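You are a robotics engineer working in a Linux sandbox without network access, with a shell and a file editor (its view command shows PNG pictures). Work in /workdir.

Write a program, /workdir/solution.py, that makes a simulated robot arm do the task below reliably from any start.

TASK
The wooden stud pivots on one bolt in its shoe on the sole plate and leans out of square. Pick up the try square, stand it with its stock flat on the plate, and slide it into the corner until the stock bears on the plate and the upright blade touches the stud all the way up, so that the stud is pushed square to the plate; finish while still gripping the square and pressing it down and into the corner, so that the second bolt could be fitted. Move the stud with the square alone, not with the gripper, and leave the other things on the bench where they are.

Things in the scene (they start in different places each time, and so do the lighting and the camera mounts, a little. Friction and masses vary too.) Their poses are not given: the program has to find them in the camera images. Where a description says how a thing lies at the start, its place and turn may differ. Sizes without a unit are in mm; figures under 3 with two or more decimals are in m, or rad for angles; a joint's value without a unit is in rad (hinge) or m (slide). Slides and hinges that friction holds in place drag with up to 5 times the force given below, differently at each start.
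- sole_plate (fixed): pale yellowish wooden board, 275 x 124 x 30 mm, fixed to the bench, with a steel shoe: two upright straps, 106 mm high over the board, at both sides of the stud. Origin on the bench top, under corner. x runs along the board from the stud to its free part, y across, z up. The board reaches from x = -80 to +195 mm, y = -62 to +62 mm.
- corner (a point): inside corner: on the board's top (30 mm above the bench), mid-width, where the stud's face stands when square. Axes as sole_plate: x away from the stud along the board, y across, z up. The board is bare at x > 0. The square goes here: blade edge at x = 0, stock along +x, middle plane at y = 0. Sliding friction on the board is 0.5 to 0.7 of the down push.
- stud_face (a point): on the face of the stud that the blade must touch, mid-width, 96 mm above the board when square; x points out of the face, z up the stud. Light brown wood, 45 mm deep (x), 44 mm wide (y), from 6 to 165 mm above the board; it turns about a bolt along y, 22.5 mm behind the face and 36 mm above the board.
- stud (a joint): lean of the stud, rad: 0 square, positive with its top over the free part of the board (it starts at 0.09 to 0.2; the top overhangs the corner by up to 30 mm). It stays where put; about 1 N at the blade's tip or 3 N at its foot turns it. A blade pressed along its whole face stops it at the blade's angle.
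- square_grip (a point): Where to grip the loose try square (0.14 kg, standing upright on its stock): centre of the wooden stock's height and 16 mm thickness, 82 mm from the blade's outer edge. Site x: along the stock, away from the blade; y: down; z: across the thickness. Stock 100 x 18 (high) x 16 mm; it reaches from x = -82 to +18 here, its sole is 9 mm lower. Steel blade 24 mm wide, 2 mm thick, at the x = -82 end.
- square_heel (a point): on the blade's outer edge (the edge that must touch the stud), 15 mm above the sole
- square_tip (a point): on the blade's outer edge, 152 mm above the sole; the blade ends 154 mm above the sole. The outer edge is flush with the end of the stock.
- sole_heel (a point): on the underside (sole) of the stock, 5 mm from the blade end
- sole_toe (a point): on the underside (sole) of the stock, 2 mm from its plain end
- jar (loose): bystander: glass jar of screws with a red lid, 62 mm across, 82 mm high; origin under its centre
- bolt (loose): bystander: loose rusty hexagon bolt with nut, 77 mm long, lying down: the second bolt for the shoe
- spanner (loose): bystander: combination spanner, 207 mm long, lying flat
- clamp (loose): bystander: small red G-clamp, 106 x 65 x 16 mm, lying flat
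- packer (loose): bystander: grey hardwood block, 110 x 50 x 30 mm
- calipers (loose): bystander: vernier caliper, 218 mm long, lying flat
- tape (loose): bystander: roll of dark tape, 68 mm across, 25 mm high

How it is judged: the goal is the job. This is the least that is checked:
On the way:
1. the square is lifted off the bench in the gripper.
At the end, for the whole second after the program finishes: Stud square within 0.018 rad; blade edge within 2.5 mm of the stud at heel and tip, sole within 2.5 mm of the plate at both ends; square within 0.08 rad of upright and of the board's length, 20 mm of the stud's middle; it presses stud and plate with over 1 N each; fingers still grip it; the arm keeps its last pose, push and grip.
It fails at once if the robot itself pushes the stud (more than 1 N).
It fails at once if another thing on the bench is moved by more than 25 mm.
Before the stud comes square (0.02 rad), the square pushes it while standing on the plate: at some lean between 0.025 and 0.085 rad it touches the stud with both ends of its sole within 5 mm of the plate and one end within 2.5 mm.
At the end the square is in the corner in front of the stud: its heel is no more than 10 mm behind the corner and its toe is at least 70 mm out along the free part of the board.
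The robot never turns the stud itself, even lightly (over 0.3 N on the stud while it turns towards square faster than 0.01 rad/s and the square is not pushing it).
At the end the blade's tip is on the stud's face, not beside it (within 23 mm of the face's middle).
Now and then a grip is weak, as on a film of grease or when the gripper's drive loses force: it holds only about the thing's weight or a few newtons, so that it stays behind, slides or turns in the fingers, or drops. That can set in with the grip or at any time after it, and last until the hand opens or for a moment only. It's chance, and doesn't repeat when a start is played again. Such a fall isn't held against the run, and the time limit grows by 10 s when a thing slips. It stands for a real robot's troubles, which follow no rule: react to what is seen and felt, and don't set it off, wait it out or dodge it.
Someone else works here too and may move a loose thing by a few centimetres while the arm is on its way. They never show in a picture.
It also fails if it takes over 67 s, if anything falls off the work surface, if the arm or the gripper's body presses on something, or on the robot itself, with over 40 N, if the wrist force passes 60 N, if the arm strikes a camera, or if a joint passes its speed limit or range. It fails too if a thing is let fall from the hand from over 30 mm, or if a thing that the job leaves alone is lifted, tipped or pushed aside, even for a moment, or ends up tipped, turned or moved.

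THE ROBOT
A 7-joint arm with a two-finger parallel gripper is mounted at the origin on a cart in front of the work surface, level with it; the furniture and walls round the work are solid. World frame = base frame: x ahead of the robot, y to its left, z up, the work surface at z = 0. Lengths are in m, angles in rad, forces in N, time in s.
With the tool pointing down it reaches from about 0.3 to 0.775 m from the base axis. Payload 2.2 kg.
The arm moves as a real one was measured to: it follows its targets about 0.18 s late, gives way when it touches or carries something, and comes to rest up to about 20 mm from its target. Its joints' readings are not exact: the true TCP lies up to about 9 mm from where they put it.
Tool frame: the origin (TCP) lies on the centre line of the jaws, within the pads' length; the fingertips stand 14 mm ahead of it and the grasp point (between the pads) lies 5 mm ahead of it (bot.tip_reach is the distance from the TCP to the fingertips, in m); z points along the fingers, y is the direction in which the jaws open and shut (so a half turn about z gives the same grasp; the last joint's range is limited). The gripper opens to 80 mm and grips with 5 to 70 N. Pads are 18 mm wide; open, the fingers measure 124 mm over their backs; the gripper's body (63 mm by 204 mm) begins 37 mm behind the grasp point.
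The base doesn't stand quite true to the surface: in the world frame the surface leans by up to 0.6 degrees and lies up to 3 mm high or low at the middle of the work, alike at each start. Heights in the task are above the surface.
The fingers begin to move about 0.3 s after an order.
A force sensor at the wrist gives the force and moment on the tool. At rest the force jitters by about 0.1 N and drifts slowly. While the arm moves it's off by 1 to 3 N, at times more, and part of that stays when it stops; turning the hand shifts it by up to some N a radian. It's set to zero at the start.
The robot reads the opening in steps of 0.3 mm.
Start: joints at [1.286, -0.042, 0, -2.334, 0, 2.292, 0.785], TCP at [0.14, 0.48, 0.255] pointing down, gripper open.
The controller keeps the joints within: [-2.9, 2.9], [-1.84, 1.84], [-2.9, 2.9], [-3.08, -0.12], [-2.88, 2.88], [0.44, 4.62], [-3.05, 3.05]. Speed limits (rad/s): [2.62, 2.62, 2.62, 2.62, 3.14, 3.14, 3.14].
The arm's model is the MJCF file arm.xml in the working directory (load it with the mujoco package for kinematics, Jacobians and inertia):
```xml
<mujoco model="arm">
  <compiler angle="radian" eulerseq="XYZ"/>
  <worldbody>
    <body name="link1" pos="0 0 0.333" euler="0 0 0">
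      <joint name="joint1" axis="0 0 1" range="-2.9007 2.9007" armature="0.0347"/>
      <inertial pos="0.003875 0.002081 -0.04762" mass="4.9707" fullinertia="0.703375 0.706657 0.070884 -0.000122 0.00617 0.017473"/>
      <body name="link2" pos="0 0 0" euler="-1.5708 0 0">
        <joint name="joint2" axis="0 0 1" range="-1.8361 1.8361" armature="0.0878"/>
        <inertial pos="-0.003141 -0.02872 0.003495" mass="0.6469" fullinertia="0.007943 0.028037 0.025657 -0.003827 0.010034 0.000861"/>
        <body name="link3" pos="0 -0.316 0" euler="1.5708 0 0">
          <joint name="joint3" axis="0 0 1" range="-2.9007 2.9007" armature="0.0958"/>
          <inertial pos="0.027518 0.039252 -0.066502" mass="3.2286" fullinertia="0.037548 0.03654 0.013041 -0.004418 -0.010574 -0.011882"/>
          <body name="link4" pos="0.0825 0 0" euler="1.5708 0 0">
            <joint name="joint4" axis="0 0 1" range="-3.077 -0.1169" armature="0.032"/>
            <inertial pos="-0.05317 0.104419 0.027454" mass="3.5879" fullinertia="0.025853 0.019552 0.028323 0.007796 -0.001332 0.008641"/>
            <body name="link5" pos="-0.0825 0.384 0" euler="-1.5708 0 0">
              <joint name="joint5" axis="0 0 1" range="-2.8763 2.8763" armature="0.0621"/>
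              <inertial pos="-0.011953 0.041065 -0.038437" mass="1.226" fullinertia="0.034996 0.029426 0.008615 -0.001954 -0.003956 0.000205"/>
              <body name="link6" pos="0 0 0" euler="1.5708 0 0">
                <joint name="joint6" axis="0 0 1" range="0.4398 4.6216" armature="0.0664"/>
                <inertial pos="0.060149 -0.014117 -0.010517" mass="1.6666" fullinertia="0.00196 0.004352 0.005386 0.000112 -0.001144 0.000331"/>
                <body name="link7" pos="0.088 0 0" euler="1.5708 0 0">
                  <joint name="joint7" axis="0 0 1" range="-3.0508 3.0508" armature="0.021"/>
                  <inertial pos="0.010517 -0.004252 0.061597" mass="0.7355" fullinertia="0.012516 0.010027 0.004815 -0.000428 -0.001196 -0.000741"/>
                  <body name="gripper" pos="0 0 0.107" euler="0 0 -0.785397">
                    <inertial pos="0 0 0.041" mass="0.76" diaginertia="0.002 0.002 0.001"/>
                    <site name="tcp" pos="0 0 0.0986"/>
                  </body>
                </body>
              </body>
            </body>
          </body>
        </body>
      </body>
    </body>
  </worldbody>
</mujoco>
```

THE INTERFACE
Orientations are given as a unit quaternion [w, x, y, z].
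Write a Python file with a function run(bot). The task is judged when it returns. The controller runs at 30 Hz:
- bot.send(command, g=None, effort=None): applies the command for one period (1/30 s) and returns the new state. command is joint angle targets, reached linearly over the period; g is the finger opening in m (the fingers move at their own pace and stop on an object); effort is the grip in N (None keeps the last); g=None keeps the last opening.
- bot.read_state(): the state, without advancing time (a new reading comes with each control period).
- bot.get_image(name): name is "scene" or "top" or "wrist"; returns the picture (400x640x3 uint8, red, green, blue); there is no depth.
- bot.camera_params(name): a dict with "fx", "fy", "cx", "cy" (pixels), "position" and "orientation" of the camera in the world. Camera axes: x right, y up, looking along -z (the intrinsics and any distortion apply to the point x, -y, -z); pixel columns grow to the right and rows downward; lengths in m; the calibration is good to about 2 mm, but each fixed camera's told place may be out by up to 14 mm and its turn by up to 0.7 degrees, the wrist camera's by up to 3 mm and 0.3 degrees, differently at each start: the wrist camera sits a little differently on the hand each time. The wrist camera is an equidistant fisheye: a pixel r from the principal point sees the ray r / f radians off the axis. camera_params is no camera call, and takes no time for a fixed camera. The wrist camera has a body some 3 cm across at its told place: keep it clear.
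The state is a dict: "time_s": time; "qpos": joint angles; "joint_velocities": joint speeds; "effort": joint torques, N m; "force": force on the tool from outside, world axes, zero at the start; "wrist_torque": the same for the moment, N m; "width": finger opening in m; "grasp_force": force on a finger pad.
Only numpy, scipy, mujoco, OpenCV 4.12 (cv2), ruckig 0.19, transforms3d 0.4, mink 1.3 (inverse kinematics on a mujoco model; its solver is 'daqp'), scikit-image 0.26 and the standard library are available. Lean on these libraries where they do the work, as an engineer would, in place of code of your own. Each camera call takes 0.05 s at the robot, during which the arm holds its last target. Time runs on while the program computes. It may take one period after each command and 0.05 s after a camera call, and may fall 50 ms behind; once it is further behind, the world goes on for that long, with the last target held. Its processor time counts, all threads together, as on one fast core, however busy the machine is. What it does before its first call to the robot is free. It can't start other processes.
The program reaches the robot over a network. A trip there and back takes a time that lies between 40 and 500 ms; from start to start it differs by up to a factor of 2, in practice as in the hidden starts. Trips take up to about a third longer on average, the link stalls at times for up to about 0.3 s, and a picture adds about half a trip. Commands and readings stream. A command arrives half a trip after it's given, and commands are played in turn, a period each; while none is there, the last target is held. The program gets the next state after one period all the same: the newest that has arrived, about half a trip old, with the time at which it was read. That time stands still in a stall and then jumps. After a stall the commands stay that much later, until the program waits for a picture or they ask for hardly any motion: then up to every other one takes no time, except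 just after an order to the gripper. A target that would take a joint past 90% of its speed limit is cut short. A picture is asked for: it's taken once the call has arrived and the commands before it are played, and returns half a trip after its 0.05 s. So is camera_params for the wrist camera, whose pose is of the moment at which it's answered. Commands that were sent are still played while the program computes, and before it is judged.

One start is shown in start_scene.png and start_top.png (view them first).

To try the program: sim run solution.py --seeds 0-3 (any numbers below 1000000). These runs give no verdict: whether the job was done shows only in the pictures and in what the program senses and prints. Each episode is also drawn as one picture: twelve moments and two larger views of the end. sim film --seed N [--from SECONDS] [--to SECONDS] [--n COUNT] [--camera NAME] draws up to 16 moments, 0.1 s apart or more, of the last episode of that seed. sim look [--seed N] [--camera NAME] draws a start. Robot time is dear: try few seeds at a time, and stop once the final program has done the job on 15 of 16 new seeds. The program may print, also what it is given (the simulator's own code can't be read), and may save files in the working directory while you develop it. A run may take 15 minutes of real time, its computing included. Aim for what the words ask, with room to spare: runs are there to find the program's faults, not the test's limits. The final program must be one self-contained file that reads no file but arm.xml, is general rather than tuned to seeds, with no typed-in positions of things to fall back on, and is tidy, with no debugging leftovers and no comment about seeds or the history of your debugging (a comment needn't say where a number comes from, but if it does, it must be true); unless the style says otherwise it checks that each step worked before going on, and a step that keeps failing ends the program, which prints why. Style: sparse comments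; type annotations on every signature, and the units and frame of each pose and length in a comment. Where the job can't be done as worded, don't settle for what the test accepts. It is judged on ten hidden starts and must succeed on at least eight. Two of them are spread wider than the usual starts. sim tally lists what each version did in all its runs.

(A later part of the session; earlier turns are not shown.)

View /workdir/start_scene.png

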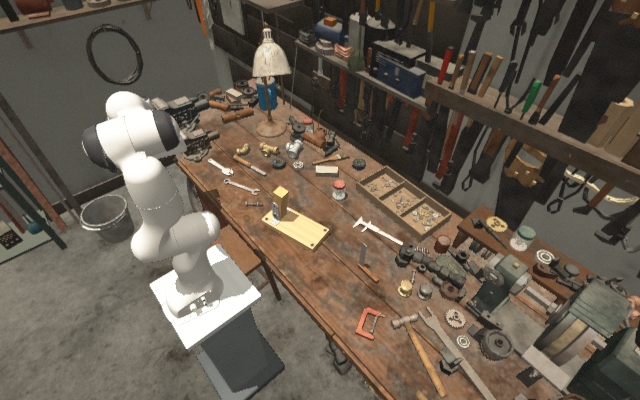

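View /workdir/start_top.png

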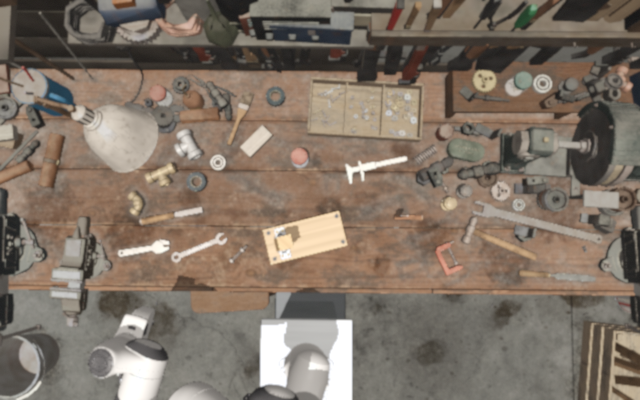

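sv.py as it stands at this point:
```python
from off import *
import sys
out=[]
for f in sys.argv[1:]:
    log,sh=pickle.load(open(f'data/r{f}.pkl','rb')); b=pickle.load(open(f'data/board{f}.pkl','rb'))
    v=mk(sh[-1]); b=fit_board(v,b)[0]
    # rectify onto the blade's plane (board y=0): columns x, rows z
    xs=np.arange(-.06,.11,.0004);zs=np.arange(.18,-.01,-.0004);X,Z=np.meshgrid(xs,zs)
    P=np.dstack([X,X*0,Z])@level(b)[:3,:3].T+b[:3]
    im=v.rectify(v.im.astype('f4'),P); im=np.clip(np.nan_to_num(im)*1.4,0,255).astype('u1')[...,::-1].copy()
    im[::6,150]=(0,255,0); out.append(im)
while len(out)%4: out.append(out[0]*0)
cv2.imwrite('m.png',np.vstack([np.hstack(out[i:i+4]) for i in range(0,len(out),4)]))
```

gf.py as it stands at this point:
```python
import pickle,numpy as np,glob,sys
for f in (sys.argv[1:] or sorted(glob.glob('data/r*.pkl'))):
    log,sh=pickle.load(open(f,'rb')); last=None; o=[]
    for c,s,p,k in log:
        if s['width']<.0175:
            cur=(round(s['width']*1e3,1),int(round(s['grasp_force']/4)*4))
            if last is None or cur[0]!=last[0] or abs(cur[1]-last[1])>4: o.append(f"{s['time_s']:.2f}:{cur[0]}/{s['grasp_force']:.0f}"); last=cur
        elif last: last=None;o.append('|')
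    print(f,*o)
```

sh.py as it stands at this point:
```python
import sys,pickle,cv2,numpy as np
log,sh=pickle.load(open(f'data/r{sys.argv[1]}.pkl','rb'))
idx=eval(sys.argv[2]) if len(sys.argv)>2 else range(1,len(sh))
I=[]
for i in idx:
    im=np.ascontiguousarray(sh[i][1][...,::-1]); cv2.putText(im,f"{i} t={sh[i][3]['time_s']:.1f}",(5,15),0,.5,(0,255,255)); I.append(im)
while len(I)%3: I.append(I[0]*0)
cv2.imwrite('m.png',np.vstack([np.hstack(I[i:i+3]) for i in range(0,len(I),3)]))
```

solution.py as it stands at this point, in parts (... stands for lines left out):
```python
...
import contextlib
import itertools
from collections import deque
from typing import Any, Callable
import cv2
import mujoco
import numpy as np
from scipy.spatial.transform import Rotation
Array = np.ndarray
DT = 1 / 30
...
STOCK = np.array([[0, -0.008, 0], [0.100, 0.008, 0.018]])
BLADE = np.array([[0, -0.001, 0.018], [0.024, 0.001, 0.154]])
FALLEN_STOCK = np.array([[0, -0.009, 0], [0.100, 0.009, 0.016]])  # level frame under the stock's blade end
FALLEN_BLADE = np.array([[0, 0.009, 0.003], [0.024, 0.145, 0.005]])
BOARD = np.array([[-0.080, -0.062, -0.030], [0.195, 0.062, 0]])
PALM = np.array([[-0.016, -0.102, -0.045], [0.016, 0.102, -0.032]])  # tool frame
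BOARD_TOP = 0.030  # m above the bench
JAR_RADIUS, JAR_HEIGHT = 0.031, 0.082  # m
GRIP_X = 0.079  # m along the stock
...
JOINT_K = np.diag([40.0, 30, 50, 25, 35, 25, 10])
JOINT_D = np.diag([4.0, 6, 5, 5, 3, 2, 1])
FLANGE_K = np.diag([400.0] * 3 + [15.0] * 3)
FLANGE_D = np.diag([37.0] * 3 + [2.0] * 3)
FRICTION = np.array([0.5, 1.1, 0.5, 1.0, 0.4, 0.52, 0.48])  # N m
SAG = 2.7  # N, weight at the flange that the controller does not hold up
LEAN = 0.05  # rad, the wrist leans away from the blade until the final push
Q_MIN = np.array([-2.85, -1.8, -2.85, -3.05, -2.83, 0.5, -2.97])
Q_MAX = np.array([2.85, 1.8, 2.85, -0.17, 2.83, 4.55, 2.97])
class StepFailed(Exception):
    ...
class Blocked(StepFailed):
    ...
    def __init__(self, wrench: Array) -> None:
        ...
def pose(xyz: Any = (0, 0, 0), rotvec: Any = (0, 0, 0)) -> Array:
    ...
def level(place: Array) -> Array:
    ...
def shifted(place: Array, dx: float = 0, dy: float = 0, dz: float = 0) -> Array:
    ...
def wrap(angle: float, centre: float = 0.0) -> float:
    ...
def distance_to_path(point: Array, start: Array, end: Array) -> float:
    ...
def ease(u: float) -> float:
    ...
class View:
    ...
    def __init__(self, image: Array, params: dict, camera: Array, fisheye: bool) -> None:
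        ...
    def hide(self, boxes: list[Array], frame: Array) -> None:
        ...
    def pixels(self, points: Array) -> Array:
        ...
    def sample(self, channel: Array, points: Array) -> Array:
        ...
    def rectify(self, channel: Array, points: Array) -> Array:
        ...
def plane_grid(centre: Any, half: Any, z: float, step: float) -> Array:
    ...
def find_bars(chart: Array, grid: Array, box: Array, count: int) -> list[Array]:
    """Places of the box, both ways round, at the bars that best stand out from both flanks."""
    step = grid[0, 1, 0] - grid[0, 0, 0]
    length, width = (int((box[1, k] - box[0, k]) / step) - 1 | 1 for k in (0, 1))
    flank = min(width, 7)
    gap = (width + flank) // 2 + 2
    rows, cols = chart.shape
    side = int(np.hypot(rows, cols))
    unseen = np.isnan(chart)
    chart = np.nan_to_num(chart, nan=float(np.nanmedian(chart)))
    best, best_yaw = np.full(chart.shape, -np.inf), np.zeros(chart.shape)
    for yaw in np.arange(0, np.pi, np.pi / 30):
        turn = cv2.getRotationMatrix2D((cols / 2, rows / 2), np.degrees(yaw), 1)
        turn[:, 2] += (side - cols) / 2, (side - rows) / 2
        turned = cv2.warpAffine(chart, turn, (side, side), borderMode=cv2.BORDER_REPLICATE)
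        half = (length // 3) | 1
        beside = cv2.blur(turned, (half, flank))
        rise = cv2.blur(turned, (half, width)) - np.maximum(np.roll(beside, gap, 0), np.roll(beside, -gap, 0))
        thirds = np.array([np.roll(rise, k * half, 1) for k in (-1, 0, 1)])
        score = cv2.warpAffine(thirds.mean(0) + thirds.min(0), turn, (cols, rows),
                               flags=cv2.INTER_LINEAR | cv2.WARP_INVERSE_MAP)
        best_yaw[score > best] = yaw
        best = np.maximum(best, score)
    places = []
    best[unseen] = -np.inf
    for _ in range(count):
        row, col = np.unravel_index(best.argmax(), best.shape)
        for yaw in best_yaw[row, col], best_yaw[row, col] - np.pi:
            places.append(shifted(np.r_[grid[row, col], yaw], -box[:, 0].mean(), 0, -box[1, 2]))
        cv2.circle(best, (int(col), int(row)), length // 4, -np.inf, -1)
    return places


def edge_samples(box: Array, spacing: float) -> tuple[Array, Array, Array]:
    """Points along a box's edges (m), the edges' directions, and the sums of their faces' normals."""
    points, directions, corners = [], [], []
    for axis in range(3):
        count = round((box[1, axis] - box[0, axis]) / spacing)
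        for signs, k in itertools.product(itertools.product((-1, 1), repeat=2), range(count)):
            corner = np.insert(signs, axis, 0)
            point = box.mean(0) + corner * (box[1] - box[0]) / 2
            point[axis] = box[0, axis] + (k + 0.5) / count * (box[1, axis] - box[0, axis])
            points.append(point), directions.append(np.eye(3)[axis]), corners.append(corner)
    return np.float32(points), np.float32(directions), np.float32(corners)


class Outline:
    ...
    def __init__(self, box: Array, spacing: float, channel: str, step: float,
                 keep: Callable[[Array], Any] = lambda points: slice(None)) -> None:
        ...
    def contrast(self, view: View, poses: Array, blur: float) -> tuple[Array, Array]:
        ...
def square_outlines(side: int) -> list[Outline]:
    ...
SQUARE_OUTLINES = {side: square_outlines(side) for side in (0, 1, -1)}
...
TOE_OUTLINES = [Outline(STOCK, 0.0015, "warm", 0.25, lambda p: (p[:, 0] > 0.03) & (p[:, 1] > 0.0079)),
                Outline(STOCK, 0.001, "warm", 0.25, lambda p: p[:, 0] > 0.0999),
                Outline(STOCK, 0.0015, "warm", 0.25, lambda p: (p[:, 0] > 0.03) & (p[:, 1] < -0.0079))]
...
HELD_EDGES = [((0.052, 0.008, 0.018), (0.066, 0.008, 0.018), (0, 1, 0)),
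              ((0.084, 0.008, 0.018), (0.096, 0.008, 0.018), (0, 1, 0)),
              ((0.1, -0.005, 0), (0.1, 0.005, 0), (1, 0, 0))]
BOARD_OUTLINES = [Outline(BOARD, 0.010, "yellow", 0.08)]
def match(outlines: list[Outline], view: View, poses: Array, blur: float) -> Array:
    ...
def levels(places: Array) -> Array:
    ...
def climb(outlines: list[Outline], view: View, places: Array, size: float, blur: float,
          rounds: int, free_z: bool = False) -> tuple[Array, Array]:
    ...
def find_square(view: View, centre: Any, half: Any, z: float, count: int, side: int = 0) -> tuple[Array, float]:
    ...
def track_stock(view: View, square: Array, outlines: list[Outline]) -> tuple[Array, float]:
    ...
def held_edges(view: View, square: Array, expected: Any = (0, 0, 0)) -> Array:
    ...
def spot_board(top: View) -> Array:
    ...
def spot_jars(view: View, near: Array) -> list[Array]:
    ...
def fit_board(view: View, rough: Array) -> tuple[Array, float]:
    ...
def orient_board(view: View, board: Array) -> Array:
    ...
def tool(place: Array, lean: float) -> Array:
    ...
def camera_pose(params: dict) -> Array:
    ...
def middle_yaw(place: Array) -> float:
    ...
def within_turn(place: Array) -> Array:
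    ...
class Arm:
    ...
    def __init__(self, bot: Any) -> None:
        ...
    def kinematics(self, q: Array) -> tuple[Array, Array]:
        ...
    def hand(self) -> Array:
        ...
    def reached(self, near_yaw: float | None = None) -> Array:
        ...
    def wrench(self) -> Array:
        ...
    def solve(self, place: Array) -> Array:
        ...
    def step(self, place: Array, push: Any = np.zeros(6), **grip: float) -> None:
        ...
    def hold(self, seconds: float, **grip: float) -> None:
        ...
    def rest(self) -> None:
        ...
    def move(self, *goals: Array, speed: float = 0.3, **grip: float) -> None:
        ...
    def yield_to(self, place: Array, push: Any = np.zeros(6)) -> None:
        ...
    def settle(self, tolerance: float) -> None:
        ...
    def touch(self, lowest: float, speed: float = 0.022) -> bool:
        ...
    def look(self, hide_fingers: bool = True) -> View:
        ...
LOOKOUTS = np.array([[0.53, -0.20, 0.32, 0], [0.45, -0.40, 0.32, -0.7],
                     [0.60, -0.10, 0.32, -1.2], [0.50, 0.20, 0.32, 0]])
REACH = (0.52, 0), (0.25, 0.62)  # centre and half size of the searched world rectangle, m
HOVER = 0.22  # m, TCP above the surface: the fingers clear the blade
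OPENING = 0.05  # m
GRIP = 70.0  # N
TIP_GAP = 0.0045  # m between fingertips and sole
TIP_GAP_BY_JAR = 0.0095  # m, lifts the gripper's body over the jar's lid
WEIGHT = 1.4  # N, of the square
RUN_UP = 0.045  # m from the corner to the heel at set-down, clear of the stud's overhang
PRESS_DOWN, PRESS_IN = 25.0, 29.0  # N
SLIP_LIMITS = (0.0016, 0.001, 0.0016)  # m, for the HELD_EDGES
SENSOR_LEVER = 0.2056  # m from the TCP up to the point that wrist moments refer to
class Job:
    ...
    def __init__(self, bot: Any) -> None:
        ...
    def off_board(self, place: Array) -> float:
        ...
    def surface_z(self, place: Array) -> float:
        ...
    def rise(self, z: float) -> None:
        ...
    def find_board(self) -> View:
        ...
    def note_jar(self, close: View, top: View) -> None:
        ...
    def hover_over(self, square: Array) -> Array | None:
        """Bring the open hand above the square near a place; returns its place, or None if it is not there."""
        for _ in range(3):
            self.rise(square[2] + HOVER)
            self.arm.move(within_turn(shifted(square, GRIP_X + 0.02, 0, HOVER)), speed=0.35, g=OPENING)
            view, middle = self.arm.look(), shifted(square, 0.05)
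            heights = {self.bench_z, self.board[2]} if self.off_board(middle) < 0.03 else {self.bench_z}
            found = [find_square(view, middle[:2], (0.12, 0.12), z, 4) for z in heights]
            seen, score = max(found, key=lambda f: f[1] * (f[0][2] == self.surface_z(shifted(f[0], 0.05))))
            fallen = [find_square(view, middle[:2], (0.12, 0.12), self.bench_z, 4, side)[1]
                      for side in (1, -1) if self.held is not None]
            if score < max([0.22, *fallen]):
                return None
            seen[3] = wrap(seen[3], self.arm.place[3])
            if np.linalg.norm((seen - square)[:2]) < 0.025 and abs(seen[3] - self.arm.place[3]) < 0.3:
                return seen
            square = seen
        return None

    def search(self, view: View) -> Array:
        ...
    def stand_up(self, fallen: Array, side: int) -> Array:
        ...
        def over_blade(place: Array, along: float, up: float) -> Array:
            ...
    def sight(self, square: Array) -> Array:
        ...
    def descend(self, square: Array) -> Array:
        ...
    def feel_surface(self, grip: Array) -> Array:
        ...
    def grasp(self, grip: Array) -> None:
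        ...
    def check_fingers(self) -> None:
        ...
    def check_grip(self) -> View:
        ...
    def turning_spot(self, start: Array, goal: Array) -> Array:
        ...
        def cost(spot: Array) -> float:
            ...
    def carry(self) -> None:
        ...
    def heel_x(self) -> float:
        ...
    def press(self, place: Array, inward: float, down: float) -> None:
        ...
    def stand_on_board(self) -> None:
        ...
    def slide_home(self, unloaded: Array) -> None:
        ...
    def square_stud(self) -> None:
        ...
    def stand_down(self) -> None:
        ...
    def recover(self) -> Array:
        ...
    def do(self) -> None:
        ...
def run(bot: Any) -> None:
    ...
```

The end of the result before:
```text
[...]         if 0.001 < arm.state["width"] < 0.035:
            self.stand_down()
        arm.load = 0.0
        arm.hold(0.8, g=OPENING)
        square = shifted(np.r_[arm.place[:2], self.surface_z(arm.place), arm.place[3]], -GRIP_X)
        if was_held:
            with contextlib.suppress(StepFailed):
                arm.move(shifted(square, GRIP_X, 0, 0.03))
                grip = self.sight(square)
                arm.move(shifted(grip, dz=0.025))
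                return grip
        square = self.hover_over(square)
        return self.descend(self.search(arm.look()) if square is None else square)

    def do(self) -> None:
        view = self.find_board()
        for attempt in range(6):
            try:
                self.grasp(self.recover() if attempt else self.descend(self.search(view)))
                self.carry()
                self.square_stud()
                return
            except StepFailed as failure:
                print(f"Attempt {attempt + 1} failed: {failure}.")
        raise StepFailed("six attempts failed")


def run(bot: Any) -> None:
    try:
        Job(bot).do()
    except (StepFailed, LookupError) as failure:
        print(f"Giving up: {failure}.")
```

```bash
cd /workdir; python - <<'E'
s=open('core.py').read()
s=s.replace("            points.append(point), directions.append(np.eye(3)[axis]), corners.append(corner)\n","            points.append(point)\n            directions.append(np.eye(3)[axis])\n            corners.append(corner)\n")
s=s.replace("    places = []\n    best[unseen] = -np.inf\n","    best[unseen] = -np.inf\n    places = []\n")
open('core.py','w').write(s)
E
cat core.py arm.py task.py | grep -v '"DBG' > solution.py; cat core.py arm.py task.py wrap.py side.py > dev.py;  sim run dev.py --seeds 100,103,126,104 | grep -v "DBG \(board\|jar\)"
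```

```text
seed 100: ran (40.15 s, 0.81 s of it while the program computed)
  peaks (forces smoothed over 0.04 s; joint_speed as a share of its limit): {'wrist_N': 37.28, 'joint_speed': 0.68}
  printed:
    [2.5] DBG search [(array([ 0.5988, -0.3641,  0.    ,  2.3313]), 0.42269270033221484, 0)]
    [5.8] DBG hover [(array([ 0.6171, -0.3655,  0.    ,  2.3038]), 0.1961280710138603)]
    [9.2] DBG search [(array([ 0.6091, -0.363 ,  0.    ,  2.3046]), 0.3941321802658442, 0)]
    [12.0] DBG hover [(array([ 0.6167, -0.3641,  0.    ,  2.3178]), 0.27848742741705595)]
    [14.0] DBG sight [-0.0025 -0.0007  0.     -0.006 ] 0.30171069122838257
    [16.1] DBG touch 0.007078870099248293 [-2.7744  2.0182  5.2928  0.4512  0.5762  0.1062]
    [16.9] DBG sight [-0.0025  0.0043  0.     -0.006 ] 0.2859895249323712
    [18.9] DBG held [-0.077  -0.0003  0.028 ] 0.29062066642513457 [-0.3  0.   0. ] 0.015264 69.9751517068944 [ 0.2824  0.316   0.1101 -0.0019 -0.0032  0.0036]
    [19.9] DBG grip [0.2 0.  0. ] -1.36 0.015264
    [25.1] DBG grip [ 0.2 -0.3  0. ] -1.31 0.015264
    [26.8] DBG grip [-0.3 -0.6 -0.4] -1.53 0.015264
    [26.8] DBG over [0.0008 0.0003 0.     0.001 ] 0.4099536364051429
    [27.9] DBG contact 0.00040293994212545203 0.047086676064479735 [-0.7491  0.6081  1.6603 -0.1485  0.0896  0.0102]
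    [29.3] DBG grip [-0.2 -0.3 -0.4] 19.06 0.015264
    [29.6] DBG 47.2 [-1.3  3.1 20.6] 0.18
    [30.3] DBG 29.9 [ 7.2 -0.  26. ] 0.07
    [31.0] DBG 15.6 [ 9.6 -0.2 25.6] 0.2
    [31.7] DBG -1.2 [ 9.   0.  24.9] 0.26
    [32.3] DBG -1.2 [12.1 -0.6 25.2] 0.33
    [33.0] DBG -2.1 [27.9 -0.5 25.2] 0.22
    [33.5] DBG end -0.0020687427344148407 0.0003617330359456383 [28.9779 -0.4995 25.07  ] [ 0.2313 -0.8533] [ 0.9988 -0.0009 -0.0485 -0.0021  0.0007  1.     -0.0039 -0.0005  0.0485  0.0038  0.9988 -0.0045]
    [33.6] DBG grip [ 0.  -0.4 -0.1] 23.56 0.015264
    [33.6] The square is held in the corner: 29 N in, 25 N down, heel measured at -2.1 mm.
    data/r26480.pkl
seed 103: ran (34.73 s, 0.49 s of it while the program computed)
  peaks (forces smoothed over 0.04 s; joint_speed as a share of its limit): {'wrist_N': 36.88, 'joint_speed': 0.7}; upsets: ['try_square was moved 18 mm at 4.5 s']
  printed:
    [2.2] DBG search [(array([ 0.5325, -0.4043,  0.    ,  2.678 ]), 0.3917264593736038, 0)]
    [6.2] DBG hover [(array([ 0.5501, -0.4231,  0.    ,  2.664 ]), 0.34774135711019816)]
    [7.1] DBG hover [(array([ 0.5502, -0.4222,  0.    ,  2.664 ]), 0.3582955002204783)]
    [9.1] DBG sight [-0.0027  0.0004  0.     -0.006 ] 0.2334268558001955
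    [11.0] DBG touch 0.00741400620584118 [-2.1312  1.934   3.6491  0.1978  0.4923 -0.0626]
    [11.8] DBG sight [-0.0038  0.0032  0.     -0.012 ] 0.21998259490330244
    [13.7] DBG held [-0.0774  0.0005  0.0228] 0.3095538088647309 [ 0.6 -0.1  0.4] 0.015552 69.7767984867096 [-0.1787  0.2413 -0.2154 -0.0547  0.0351 -0.0037]
    [14.7] DBG grip [-0.5  0.   0. ] -1.77 0.015552
    [20.0] DBG grip [-0.1 -0.1  0. ] -1.68 0.015552
    [21.6] DBG grip [-0.9 -0.2 -0.4] -1.75 0.015552
    [21.6] DBG over [-0.0005  0.0005  0.      0.0072] 0.3505657147616148
    [22.7] DBG contact -0.0003188489208073367 0.04763245480062631 [-1.2374 -0.1508  1.1213 -0.2082  0.0393 -0.0178]
    [24.1] DBG grip [-0.9 -0.1 -0.4] 17.1 0.015552
    [24.4] DBG 47.3 [ 0.1  2.5 18.8] -0.09
    [25.1] DBG 32.2 [ 6.4  0.4 25.7] -0.07
    [25.8] DBG 13.4 [ 7.4  0.4 25.3] 0.05
    [26.4] DBG -2.0 [ 7.   0.5 25. ] 0.33
    [27.1] DBG -2.0 [12.   0.1 24.9] 0.61
    [27.8] DBG -2.5 [25.2  0.3 24.8] 0.63
    [28.2] DBG end -0.0025519287560857285 2.693404577647218e-06 [27.5335  0.4129 24.9167] [ 1.7102 -0.8677] [ 0.9985  0.0175 -0.0525 -0.0026 -0.0177  0.9998 -0.0017  0.0004  0.0524  0.0027  0.9986 -0.0057]
    [28.4] DBG grip [-0.9 -0.2 -0.3] 23.14 0.015552
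    [28.4] The square is held in the corner: 28 N in, 25 N down, heel measured at -2.6 mm.
    data/r11105.pkl
seed 126: ran (33.72 s, 0.6 s of it while the program computed)
  peaks (forces smoothed over 0.04 s; joint_speed as a share of its limit): {'wrist_N': 36.94, 'joint_speed': 0.62}; upsets: ['try_square was moved 18 mm at 3.9 s']
  printed:
    [2.2] DBG search [(array([ 0.568 , -0.3281,  0.    , -2.2304]), 0.4129878496130597, 0)]
    [5.0] DBG hover [(array([ 0.5865, -0.3111,  0.    , -2.2431]), 0.3693961033976763)]
    [6.0] DBG hover [(array([ 0.585 , -0.311 ,  0.    , -2.2431]), 0.3828011811684956)]
    [8.1] DBG sight [ 0.002   0.0028  0.     -0.012 ] 0.28066260938924265
    [10.9] DBG touch 0.00797880247309929 [-9.5411  3.521   4.8037  0.2969  1.1277 -0.1782]
    [11.6] DBG sight [-0.0031 -0.0031  0.     -0.024 ] 0.22519872015138895
    [13.5] DBG held [-0.0818 -0.0043  0.018 ] 0.28464055503504765 [0.  0.  0.2] 0.01584 66.99408317723282 [-10.3169   4.5106   2.5728   0.3313   1.1022  -0.1448]
    [14.5] DBG grip [-0.1  0.  -0.1] -1.2 0.01584
    [17.7] DBG grip [ 0.2  0.  -0.2] -1.21 0.01584
    [19.4] DBG grip [-0.5  0.  -0.6] -1.13 0.01584
    [19.4] DBG over [-0.001   0.002   0.     -0.0072] 0.4085860128893896
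    [21.7] DBG contact -0.0035020018096259334 0.04044501343671183 [-0.9763 -0.1728  1.9163 -0.219   0.0849  0.0037]
    [23.0] DBG grip [-0.4  0.1 -0.7] 18.7 0.01584
    [23.3] DBG 40.1 [ 1.3  4.4 20. ] 0.08
    [24.1] DBG 26.5 [ 7.3 -0.1 25.7] 0.05
    [24.7] DBG 11.1 [ 7.4  0.2 25.1] 0.08
    [25.4] DBG -1.7 [ 8.4  0.1 25.2] 0.27
    [26.1] DBG -1.8 [10.5 -0.4 24.9] 0.47
    [26.7] DBG -3.4 [25.1  0.7 24.1] 0.94
    [27.2] DBG end -0.003546221682059926 -0.0003174422803604443 [28.3802  1.0581 24.2581] [1.3639 0.7652] [ 0.9984  0.05   -0.026  -0.0035 -0.0506  0.9985 -0.0225  0.0047  0.0248  0.0238  0.9994 -0.0037]
    [27.3] DBG grip [-0.8  0.5  0.1] 23.01 0.015552
    [27.3] The square is held in the corner: 28 N in, 24 N down, heel measured at -3.6 mm.
    data/r33451.pkl
seed 104: ran (41.03 s, 0.85 s of it while the program computed)
  peaks (forces smoothed over 0.04 s; joint_speed as a share of its limit): {'wrist_N': 37.39, 'joint_speed': 0.63}
  printed:
    [2.4] DBG search [(array([ 0.5737, -0.3015,  0.    , -2.2751]), 0.41954616467842976, 0)]
    [4.8] DBG hover [(array([ 0.59  , -0.2945,  0.    , -2.2738]), 0.3815059950836174)]
    [6.9] DBG sight [-0.0012  0.0008  0.     -0.018 ] 0.2728291827483812
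    [9.1] DBG touch 0.007502257986264445 [-3.3205  1.7868  4.5252  0.1853  0.4761  0.0121]
    [9.8] DBG sight [-0.003  -0.0023  0.     -0.018 ] 0.24815183223110587
    [11.8] DBG held [-0.0779  0.0004  0.0219] 0.2630886086450919 [0.  0.  0.1] 0.015552 39.33031976222992 [-0.3247  0.2781 -0.1732 -0.1065 -0.0259  0.0115]
    [12.7] Attempt 1 failed: the stock is not between the fingers.
    [15.7] DBG hover [(array([ 0.5862, -0.2973,  0.0075, -2.2598]), 0.38439616394496007)]
    [18.1] DBG sight [-0.      0.0012  0.     -0.018 ] 0.26032157908345765
    [20.6] DBG touch -8.800554701968166e-06 [-3.1933  1.8078  4.8335  0.1726  0.4774  0.0095]
    [21.4] DBG sight [ 0.0002  0.0001  0.     -0.018 ] 0.24576085198788755
    [22.4] DBG held [-0.079   0.0008  0.0206] 0.2594813807418672 [-0.2 -0.1  0.2] 0.015552 69.90069508552551 [-0.3554  0.1523  0.4572 -0.1153 -0.0257 -0.0095]
    [23.4] DBG grip [-0.1  0.  -0.1] -1.51 0.015552
    [25.9] DBG grip [ 0.1  0.  -0.1] -1.76 0.015552
    [27.6] DBG grip [-0.1  0.  -0.4] -1.62 0.015552
    [27.6] DBG over [0.0013 0.0016 0.     0.    ] 0.4426038076894151
    [28.8] DBG contact -0.001377363813522041 0.046846688840333425 [-1.0497 -0.1069  1.0792 -0.0118  0.0463  0.0395]
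    [30.1] DBG grip [ 0.1  0.  -0.4] 18.58 0.015552
    [30.5] DBG 47.0 [-0.8  2.9 20.2] 0.37
    [31.2] DBG 29.1 [ 6.7  0.1 26. ] 0.33
    [31.9] DBG 12.4 [ 8.5 -0.  26.1] 0.35
    [32.5] DBG -2.0 [10.1 -0.5 26.1] 0.62
    [33.2] DBG -2.1 [12.1 -0.5 24.8] 0.9
    [33.9] DBG -2.9 [27.7 -0.5 25. ] 0.74
    [34.3] DBG end -0.002888094854900365 0.0001753665942211824 [29.0589 -0.5363 25.0565] [ 0.2484 -0.5486] [ 0.9993 -0.0183 -0.0335 -0.0029  0.0183  0.9998 -0.0002 -0.0027  0.0335 -0.0004  0.9994 -0.0038]
    [34.5] DBG grip [ 0.4 -0.1  0. ] 23.41 0.015552
    [34.5] The square is held in the corner: 29 N in, 25 N down, heel measured at -2.9 mm.
    data/r40482.pkl
seed 100 drawn, picture: /workdir/pics/film_28_100.png
seed 103 drawn, picture: /workdir/pics/film_28_103.png
seed 104 drawn, picture: /workdir/pics/film_28_104.png
seed 126 drawn, picture: /workdir/pics/film_28_126.png
4 run
```

```bash
cd /workdir; python sv.py 26480 11105 33451 40482; cp m.png m0.png; python gf.py data/r40482.pkl; python sh.py 26480 "[1,2,4]"; python -c "
import pickle,numpy as np
for f in (26480,11105,33451,40482):
    l=pickle.load(open(f'data/r{f}.pkl','rb'))[0]; q=np.array([s['qpos'] for c,s,p,k in l]); print(q.min(0).round(2),q.max(0).round(2))"
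```

View /workdir/m0.png

View /workdir/m.png

```text
data/r40482.pkl 11.61:17.0/0 11.64:15.6/70 11.85:15.8/17 11.88:15.8/8 12.32:15.6/6 12.35:11.5/0 12.39:4.9/0 12.42:2.9/0 12.45:1.4/0 12.48:0.6/0 13.16:2.6/0 13.18:4.6/0 13.22:8.1/0 13.25:10.4/0 13.28:13.8/0 13.31:16.1/0 | 22.19:15.6/69 35.85:15.8/27 35.88:17.3/0 |
[-0.49 -0.16 -0.23 -2.42 -0.08  1.86 -2.03] [ 1.29  0.74  0.   -1.2   0.26  2.66  2.8 ]
[-0.7  -0.37 -0.02 -2.64 -0.14  2.08 -2.58] [ 1.29  0.69  0.01 -1.97  0.18  2.91  2.33]
[-0.68 -0.1  -0.28 -2.37 -0.    1.94  0.79] [ 1.29  0.76  0.   -1.41  0.36  2.64  2.68]
[-0.64 -0.25 -0.15 -2.48 -0.    2.04  0.79] [ 1.29  0.76  0.   -1.68  0.2   2.72  2.75]
```

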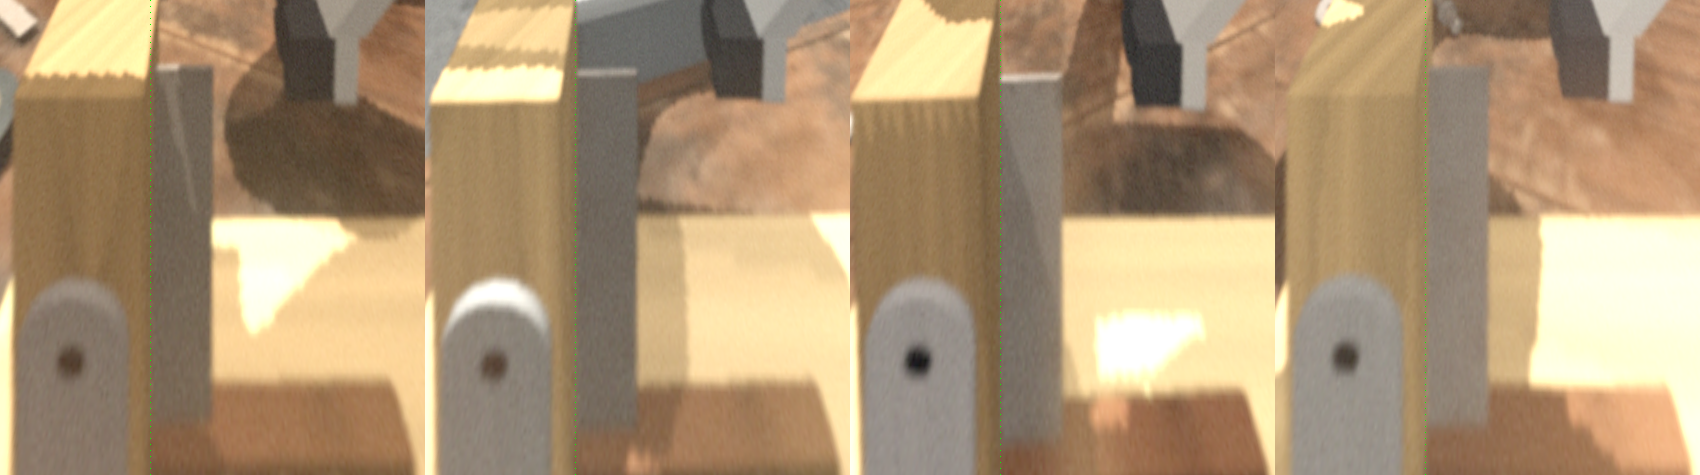

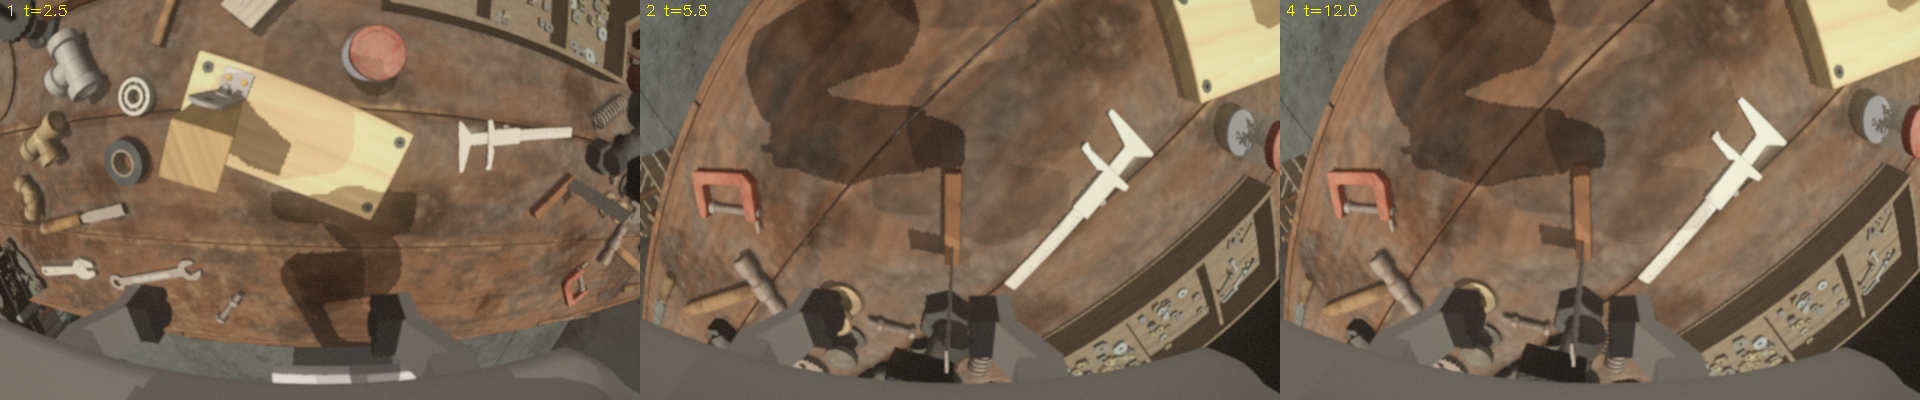

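```bash
cd /workdir; sed -i 's/shifted(square, GRIP_X + 0.02, 0, HOVER)/shifted(square, GRIP_X + 0.02, -0.012, HOVER)/; s/max(\[0.22, \*fallen\])/max([0.17, *fallen])/' task.py; cat core.py arm.py task.py | grep -v '"DBG' > solution.py; grep -n "0.012, HOVER\|0.17, " solution.py; sim run solution.py --seeds 5000-5007
```

```text
42:Q_MAX = np.array([2.85, 1.8, 2.85, -0.17, 2.83, 4.55, 2.97])
607:            self.arm.move(within_turn(shifted(square, GRIP_X + 0.02, -0.012, HOVER)), speed=0.35, g=OPENING)
614:            if score < max([0.17, *fallen]):
seed 5000: ran (38.37 s, 0.58 s of it while the program computed)
  peaks (forces smoothed over 0.04 s; joint_speed as a share of its limit): {'wrist_N': 41.68, 'joint_speed': 0.8}; upsets: ['try_square was moved 32 mm at 3.5 s']
  printed:
    Attempt 1 failed: the square has slipped in the fingers.
    The square is held in the corner: 31 N in, 26 N down, heel measured at -0.6 mm.
seed 5001: ran (28.79 s, 0.43 s of it while the program computed)
  peaks (forces smoothed over 0.04 s; joint_speed as a share of its limit): {'wrist_N': 37.1, 'joint_speed': 0.66}
  printed:
    The square is held in the corner: 29 N in, 25 N down, heel measured at -2.2 mm.
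seed 5002: ran (36.21 s, 0.57 s of it while the program computed)
  peaks (forces smoothed over 0.04 s; joint_speed as a share of its limit): {'wrist_N': 36.64, 'joint_speed': 0.66}; upsets: ['try_square was moved 31 mm at 3.5 s']
  printed:
    Attempt 1 failed: the square has slipped in the fingers.
    The square is held in the corner: 28 N in, 24 N down, heel measured at -1.0 mm.
seed 5003: ran (29.37 s, 0.45 s of it while the program computed)
  peaks (forces smoothed over 0.04 s; joint_speed as a share of its limit): {'wrist_N': 37.28, 'joint_speed': 0.69}; upsets: ['try_square was moved 25 mm at 4.3 s']
  printed:
    The square is held in the corner: 29 N in, 25 N down, heel measured at -2.7 mm.
seed 5004: ran (31.39 s, 0.82 s of it while the program computed)
  peaks (forces smoothed over 0.04 s; joint_speed as a share of its limit): {'wrist_N': 36.84, 'joint_speed': 0.6}
  printed:
    The square is held in the corner: 28 N in, 25 N down, heel measured at -4.4 mm.
seed 5005: ran (27.91 s, 0.49 s of it while the program computed)
  peaks (forces smoothed over 0.04 s; joint_speed as a share of its limit): {'wrist_N': 37.28, 'joint_speed': 0.67}
  printed:
    The square is held in the corner: 29 N in, 25 N down, heel measured at -3.3 mm.
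seed 5006: ran (48.12 s, 0.44 s of it while the program computed)
  peaks (forces smoothed over 0.04 s; joint_speed as a share of its limit): {'wrist_N': 37.19, 'joint_speed': 0.66}
  printed:
    Attempt 1 failed: the square has slipped in the fingers.
    Attempt 2 failed: the fingers slid on the stock.
    The square is held in the corner: 30 N in, 25 N down, heel measured at -3.0 mm.
seed 5007: ran (30.59 s, 0.46 s of it while the program computed)
  peaks (forces smoothed over 0.04 s; joint_speed as a share of its limit): {'wrist_N': 37.1, 'joint_speed': 0.69}
  printed:
    The square is held in the corner: 28 N in, 25 N down, heel measured at -3.2 mm.
seed 5000 drawn, picture: /workdir/pics/film_36_5000.png
seed 5001 drawn, picture: /workdir/pics/film_36_5001.png
seed 5002 drawn, picture: /workdir/pics/film_36_5002.png
seed 5003 drawn, picture: /workdir/pics/film_36_5003.png
seed 5004 drawn, picture: /workdir/pics/film_36_5004.png
seed 5005 drawn, picture: /workdir/pics/film_36_5005.png
seed 5006 drawn, picture: /workdir/pics/film_36_5006.png
seed 5007 drawn, picture: /workdir/pics/film_36_5007.png
8 run
```

View /workdir/pics/film_36_5000.png

```bash
cd /workdir; for s in 5000 5002 5006; do sim film --seed $s --from 12 --n 16 --camera wrist; done
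```

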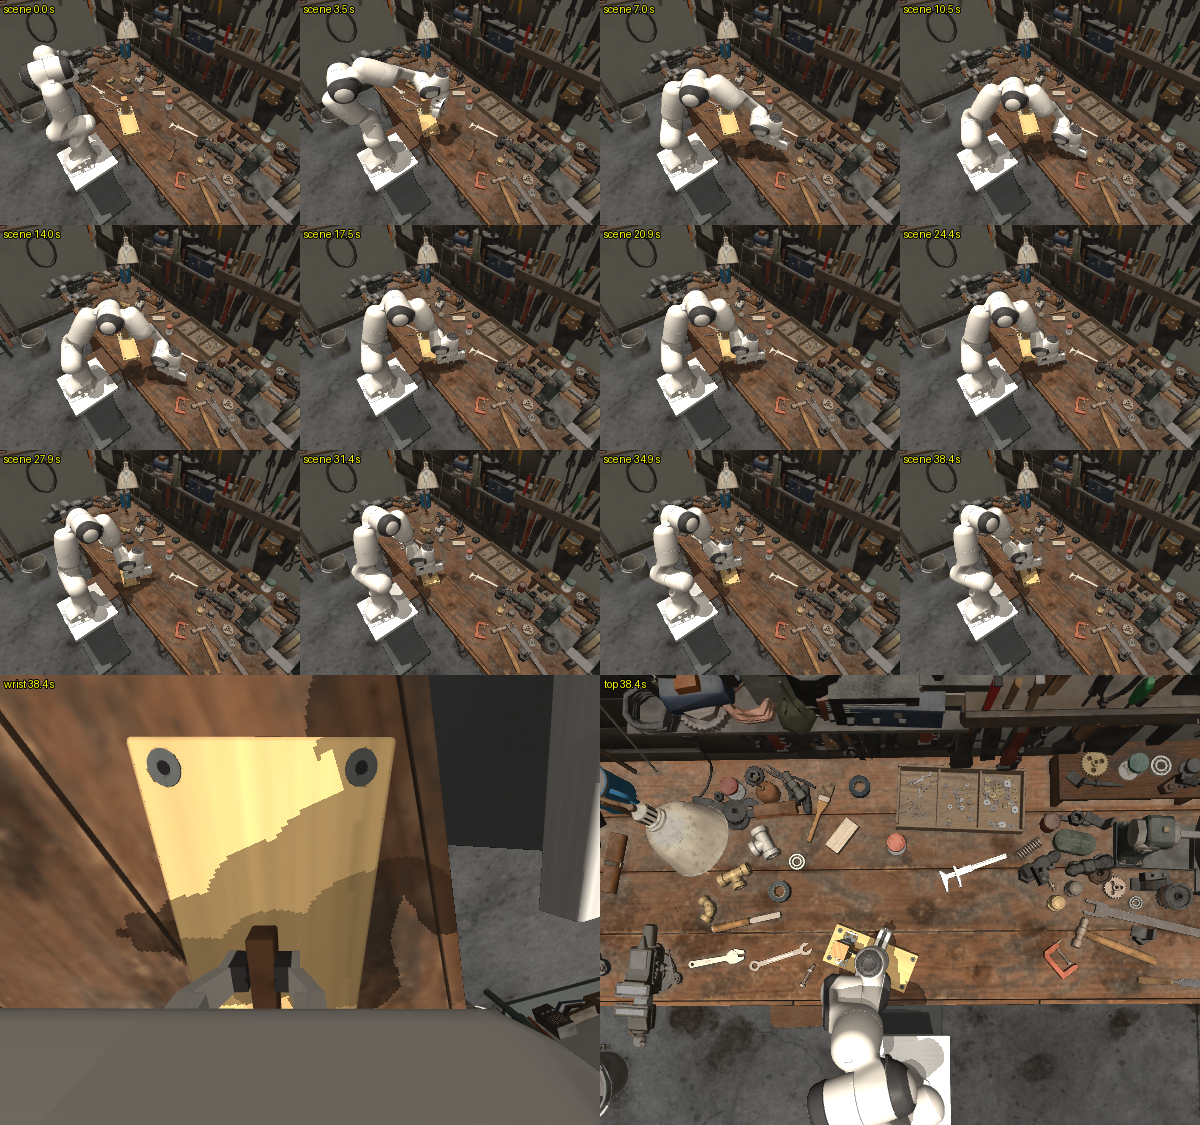

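```text
picture: /workdir/pics/part_3_5000.png
picture: /workdir/pics/part_4_5002.png
picture: /workdir/pics/part_5_5006.png
```

View /workdir/pics/part_5_5006.png

View /workdir/pics/part_4_5002.png

```bash
cd /workdir; cat core.py arm.py task.py wrap.py side.py > dev.py;  sim run dev.py --seeds 5000 | grep -v "DBG \(jar\)"
```

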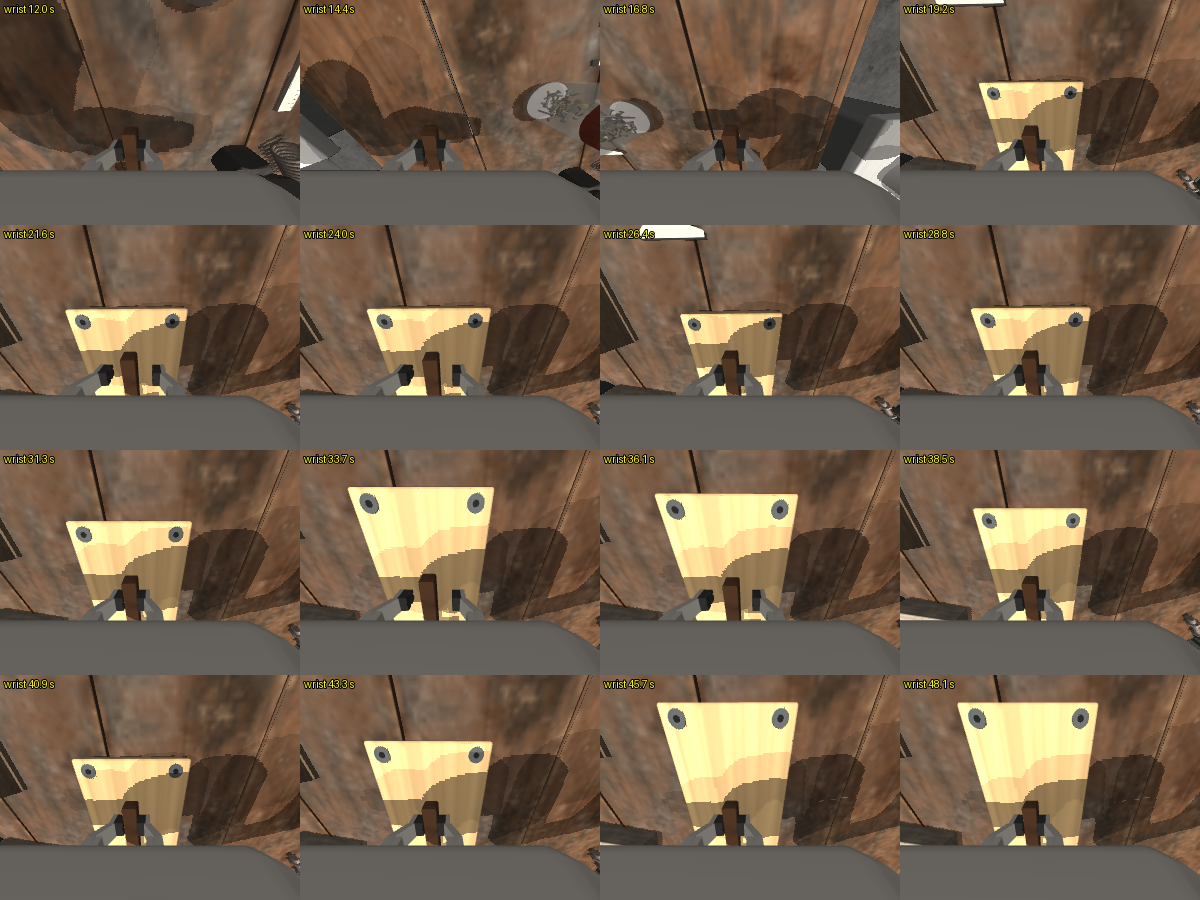

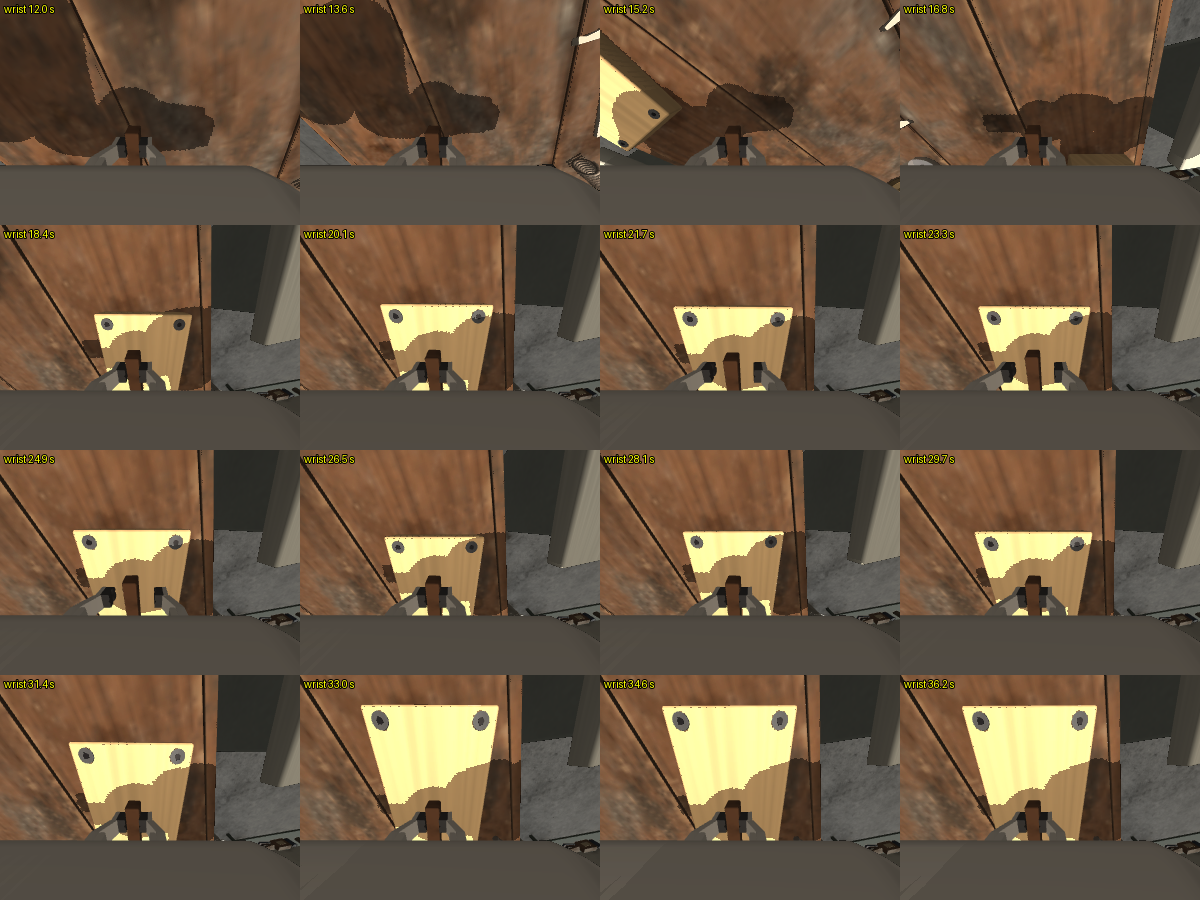

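```text
seed 5000: ran (32.45 s, 0.62 s of it while the program computed)
  peaks (forces smoothed over 0.04 s; joint_speed as a share of its limit): {'wrist_N': 38.68, 'joint_speed': 0.79}; upsets: ['try_square was moved 32 mm at 3.6 s']
  printed:
    [2.3] DBG board [0.3766 0.0175 0.03   1.1519] [0.3803 0.0356 0.03   1.1519] 0.43063664532444895
    [2.3] DBG search [(array([ 0.4992, -0.326 ,  0.    , -2.7227]), 0.4179321170240888, 0)]
    [4.8] DBG hover [(array([ 0.5406, -0.3098,  0.    , -2.7247]), 0.32192884763165924)]
    [6.1] DBG hover [(array([ 0.5399, -0.3086,  0.    , -2.7247]), 0.33398804499156665)]
    [8.1] DBG sight [-0.0013  0.0003  0.     -0.018 ] 0.2412348293946386
    [10.2] DBG touch 0.007566802353817724 [-2.9345  2.6348  5.877   0.2057  0.5807 -0.0323]
    [11.0] DBG sight [-0.0047 -0.0009  0.     -0.024 ] 0.1728198692107964
    [13.1] DBG held [-0.0774  0.001   0.0225] 0.2762352814913816 [ 0.  -0.1  0. ] 0.015552 69.94207620620728 [ 0.2176  0.5244 -0.0081 -0.1343 -0.0089  0.0008]
    [14.2] DBG grip [-0.2  0.  -0.1] -1.37 0.015552
    [16.6] DBG grip [-0.2  0.   0. ] -1.54 0.015552
    [18.5] DBG grip [-0.4  0.  -0.2] -1.46 0.015552
    [18.5] DBG over [ 0.0004 -0.0039  0.      0.0072] 0.34565589398456115
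    [20.2] DBG contact -0.0003806395514558622 0.045748072099590795 [-0.786   0.4827  2.0175 -0.1549  0.114   0.0214]
    [21.6] DBG grip [-0.3  0.  -0.2] 16.26 0.015552
    [22.0] DBG 45.9 [-0.9  3.7 17.6] 0.18
    [22.6] DBG 29.9 [ 6.8 -0.1 26.4] 0.22
    [23.3] DBG 12.0 [ 7.1 -0.1 26.1] 0.23
    [24.0] DBG 0.2 [10.  -0.3 25.8] 0.51
    [24.6] DBG 0.2 [12.1 -1.1 26.7] 0.82
    [25.3] DBG -0.4 [26.8 -1.6 25.6] 0.64
    [25.8] DBG end -0.00047878327450532915 0.00014987999923785078 [29.2591 -2.3121 26.0695] [ 0.4247 -3.2084] [ 0.9989 -0.0129 -0.0455 -0.0005  0.0129  0.9999  0.0003 -0.0017  0.0455 -0.0008  0.999  -0.0048]
    [25.9] DBG grip [ 0.2 -0.1 -0.1] 24.79 0.015552
    [25.9] The square is held in the corner: 29 N in, 26 N down, heel measured at -0.5 mm.
    data/r48304.pkl
seed 5000 drawn, picture: /workdir/pics/film_37_5000.png
1 run
```

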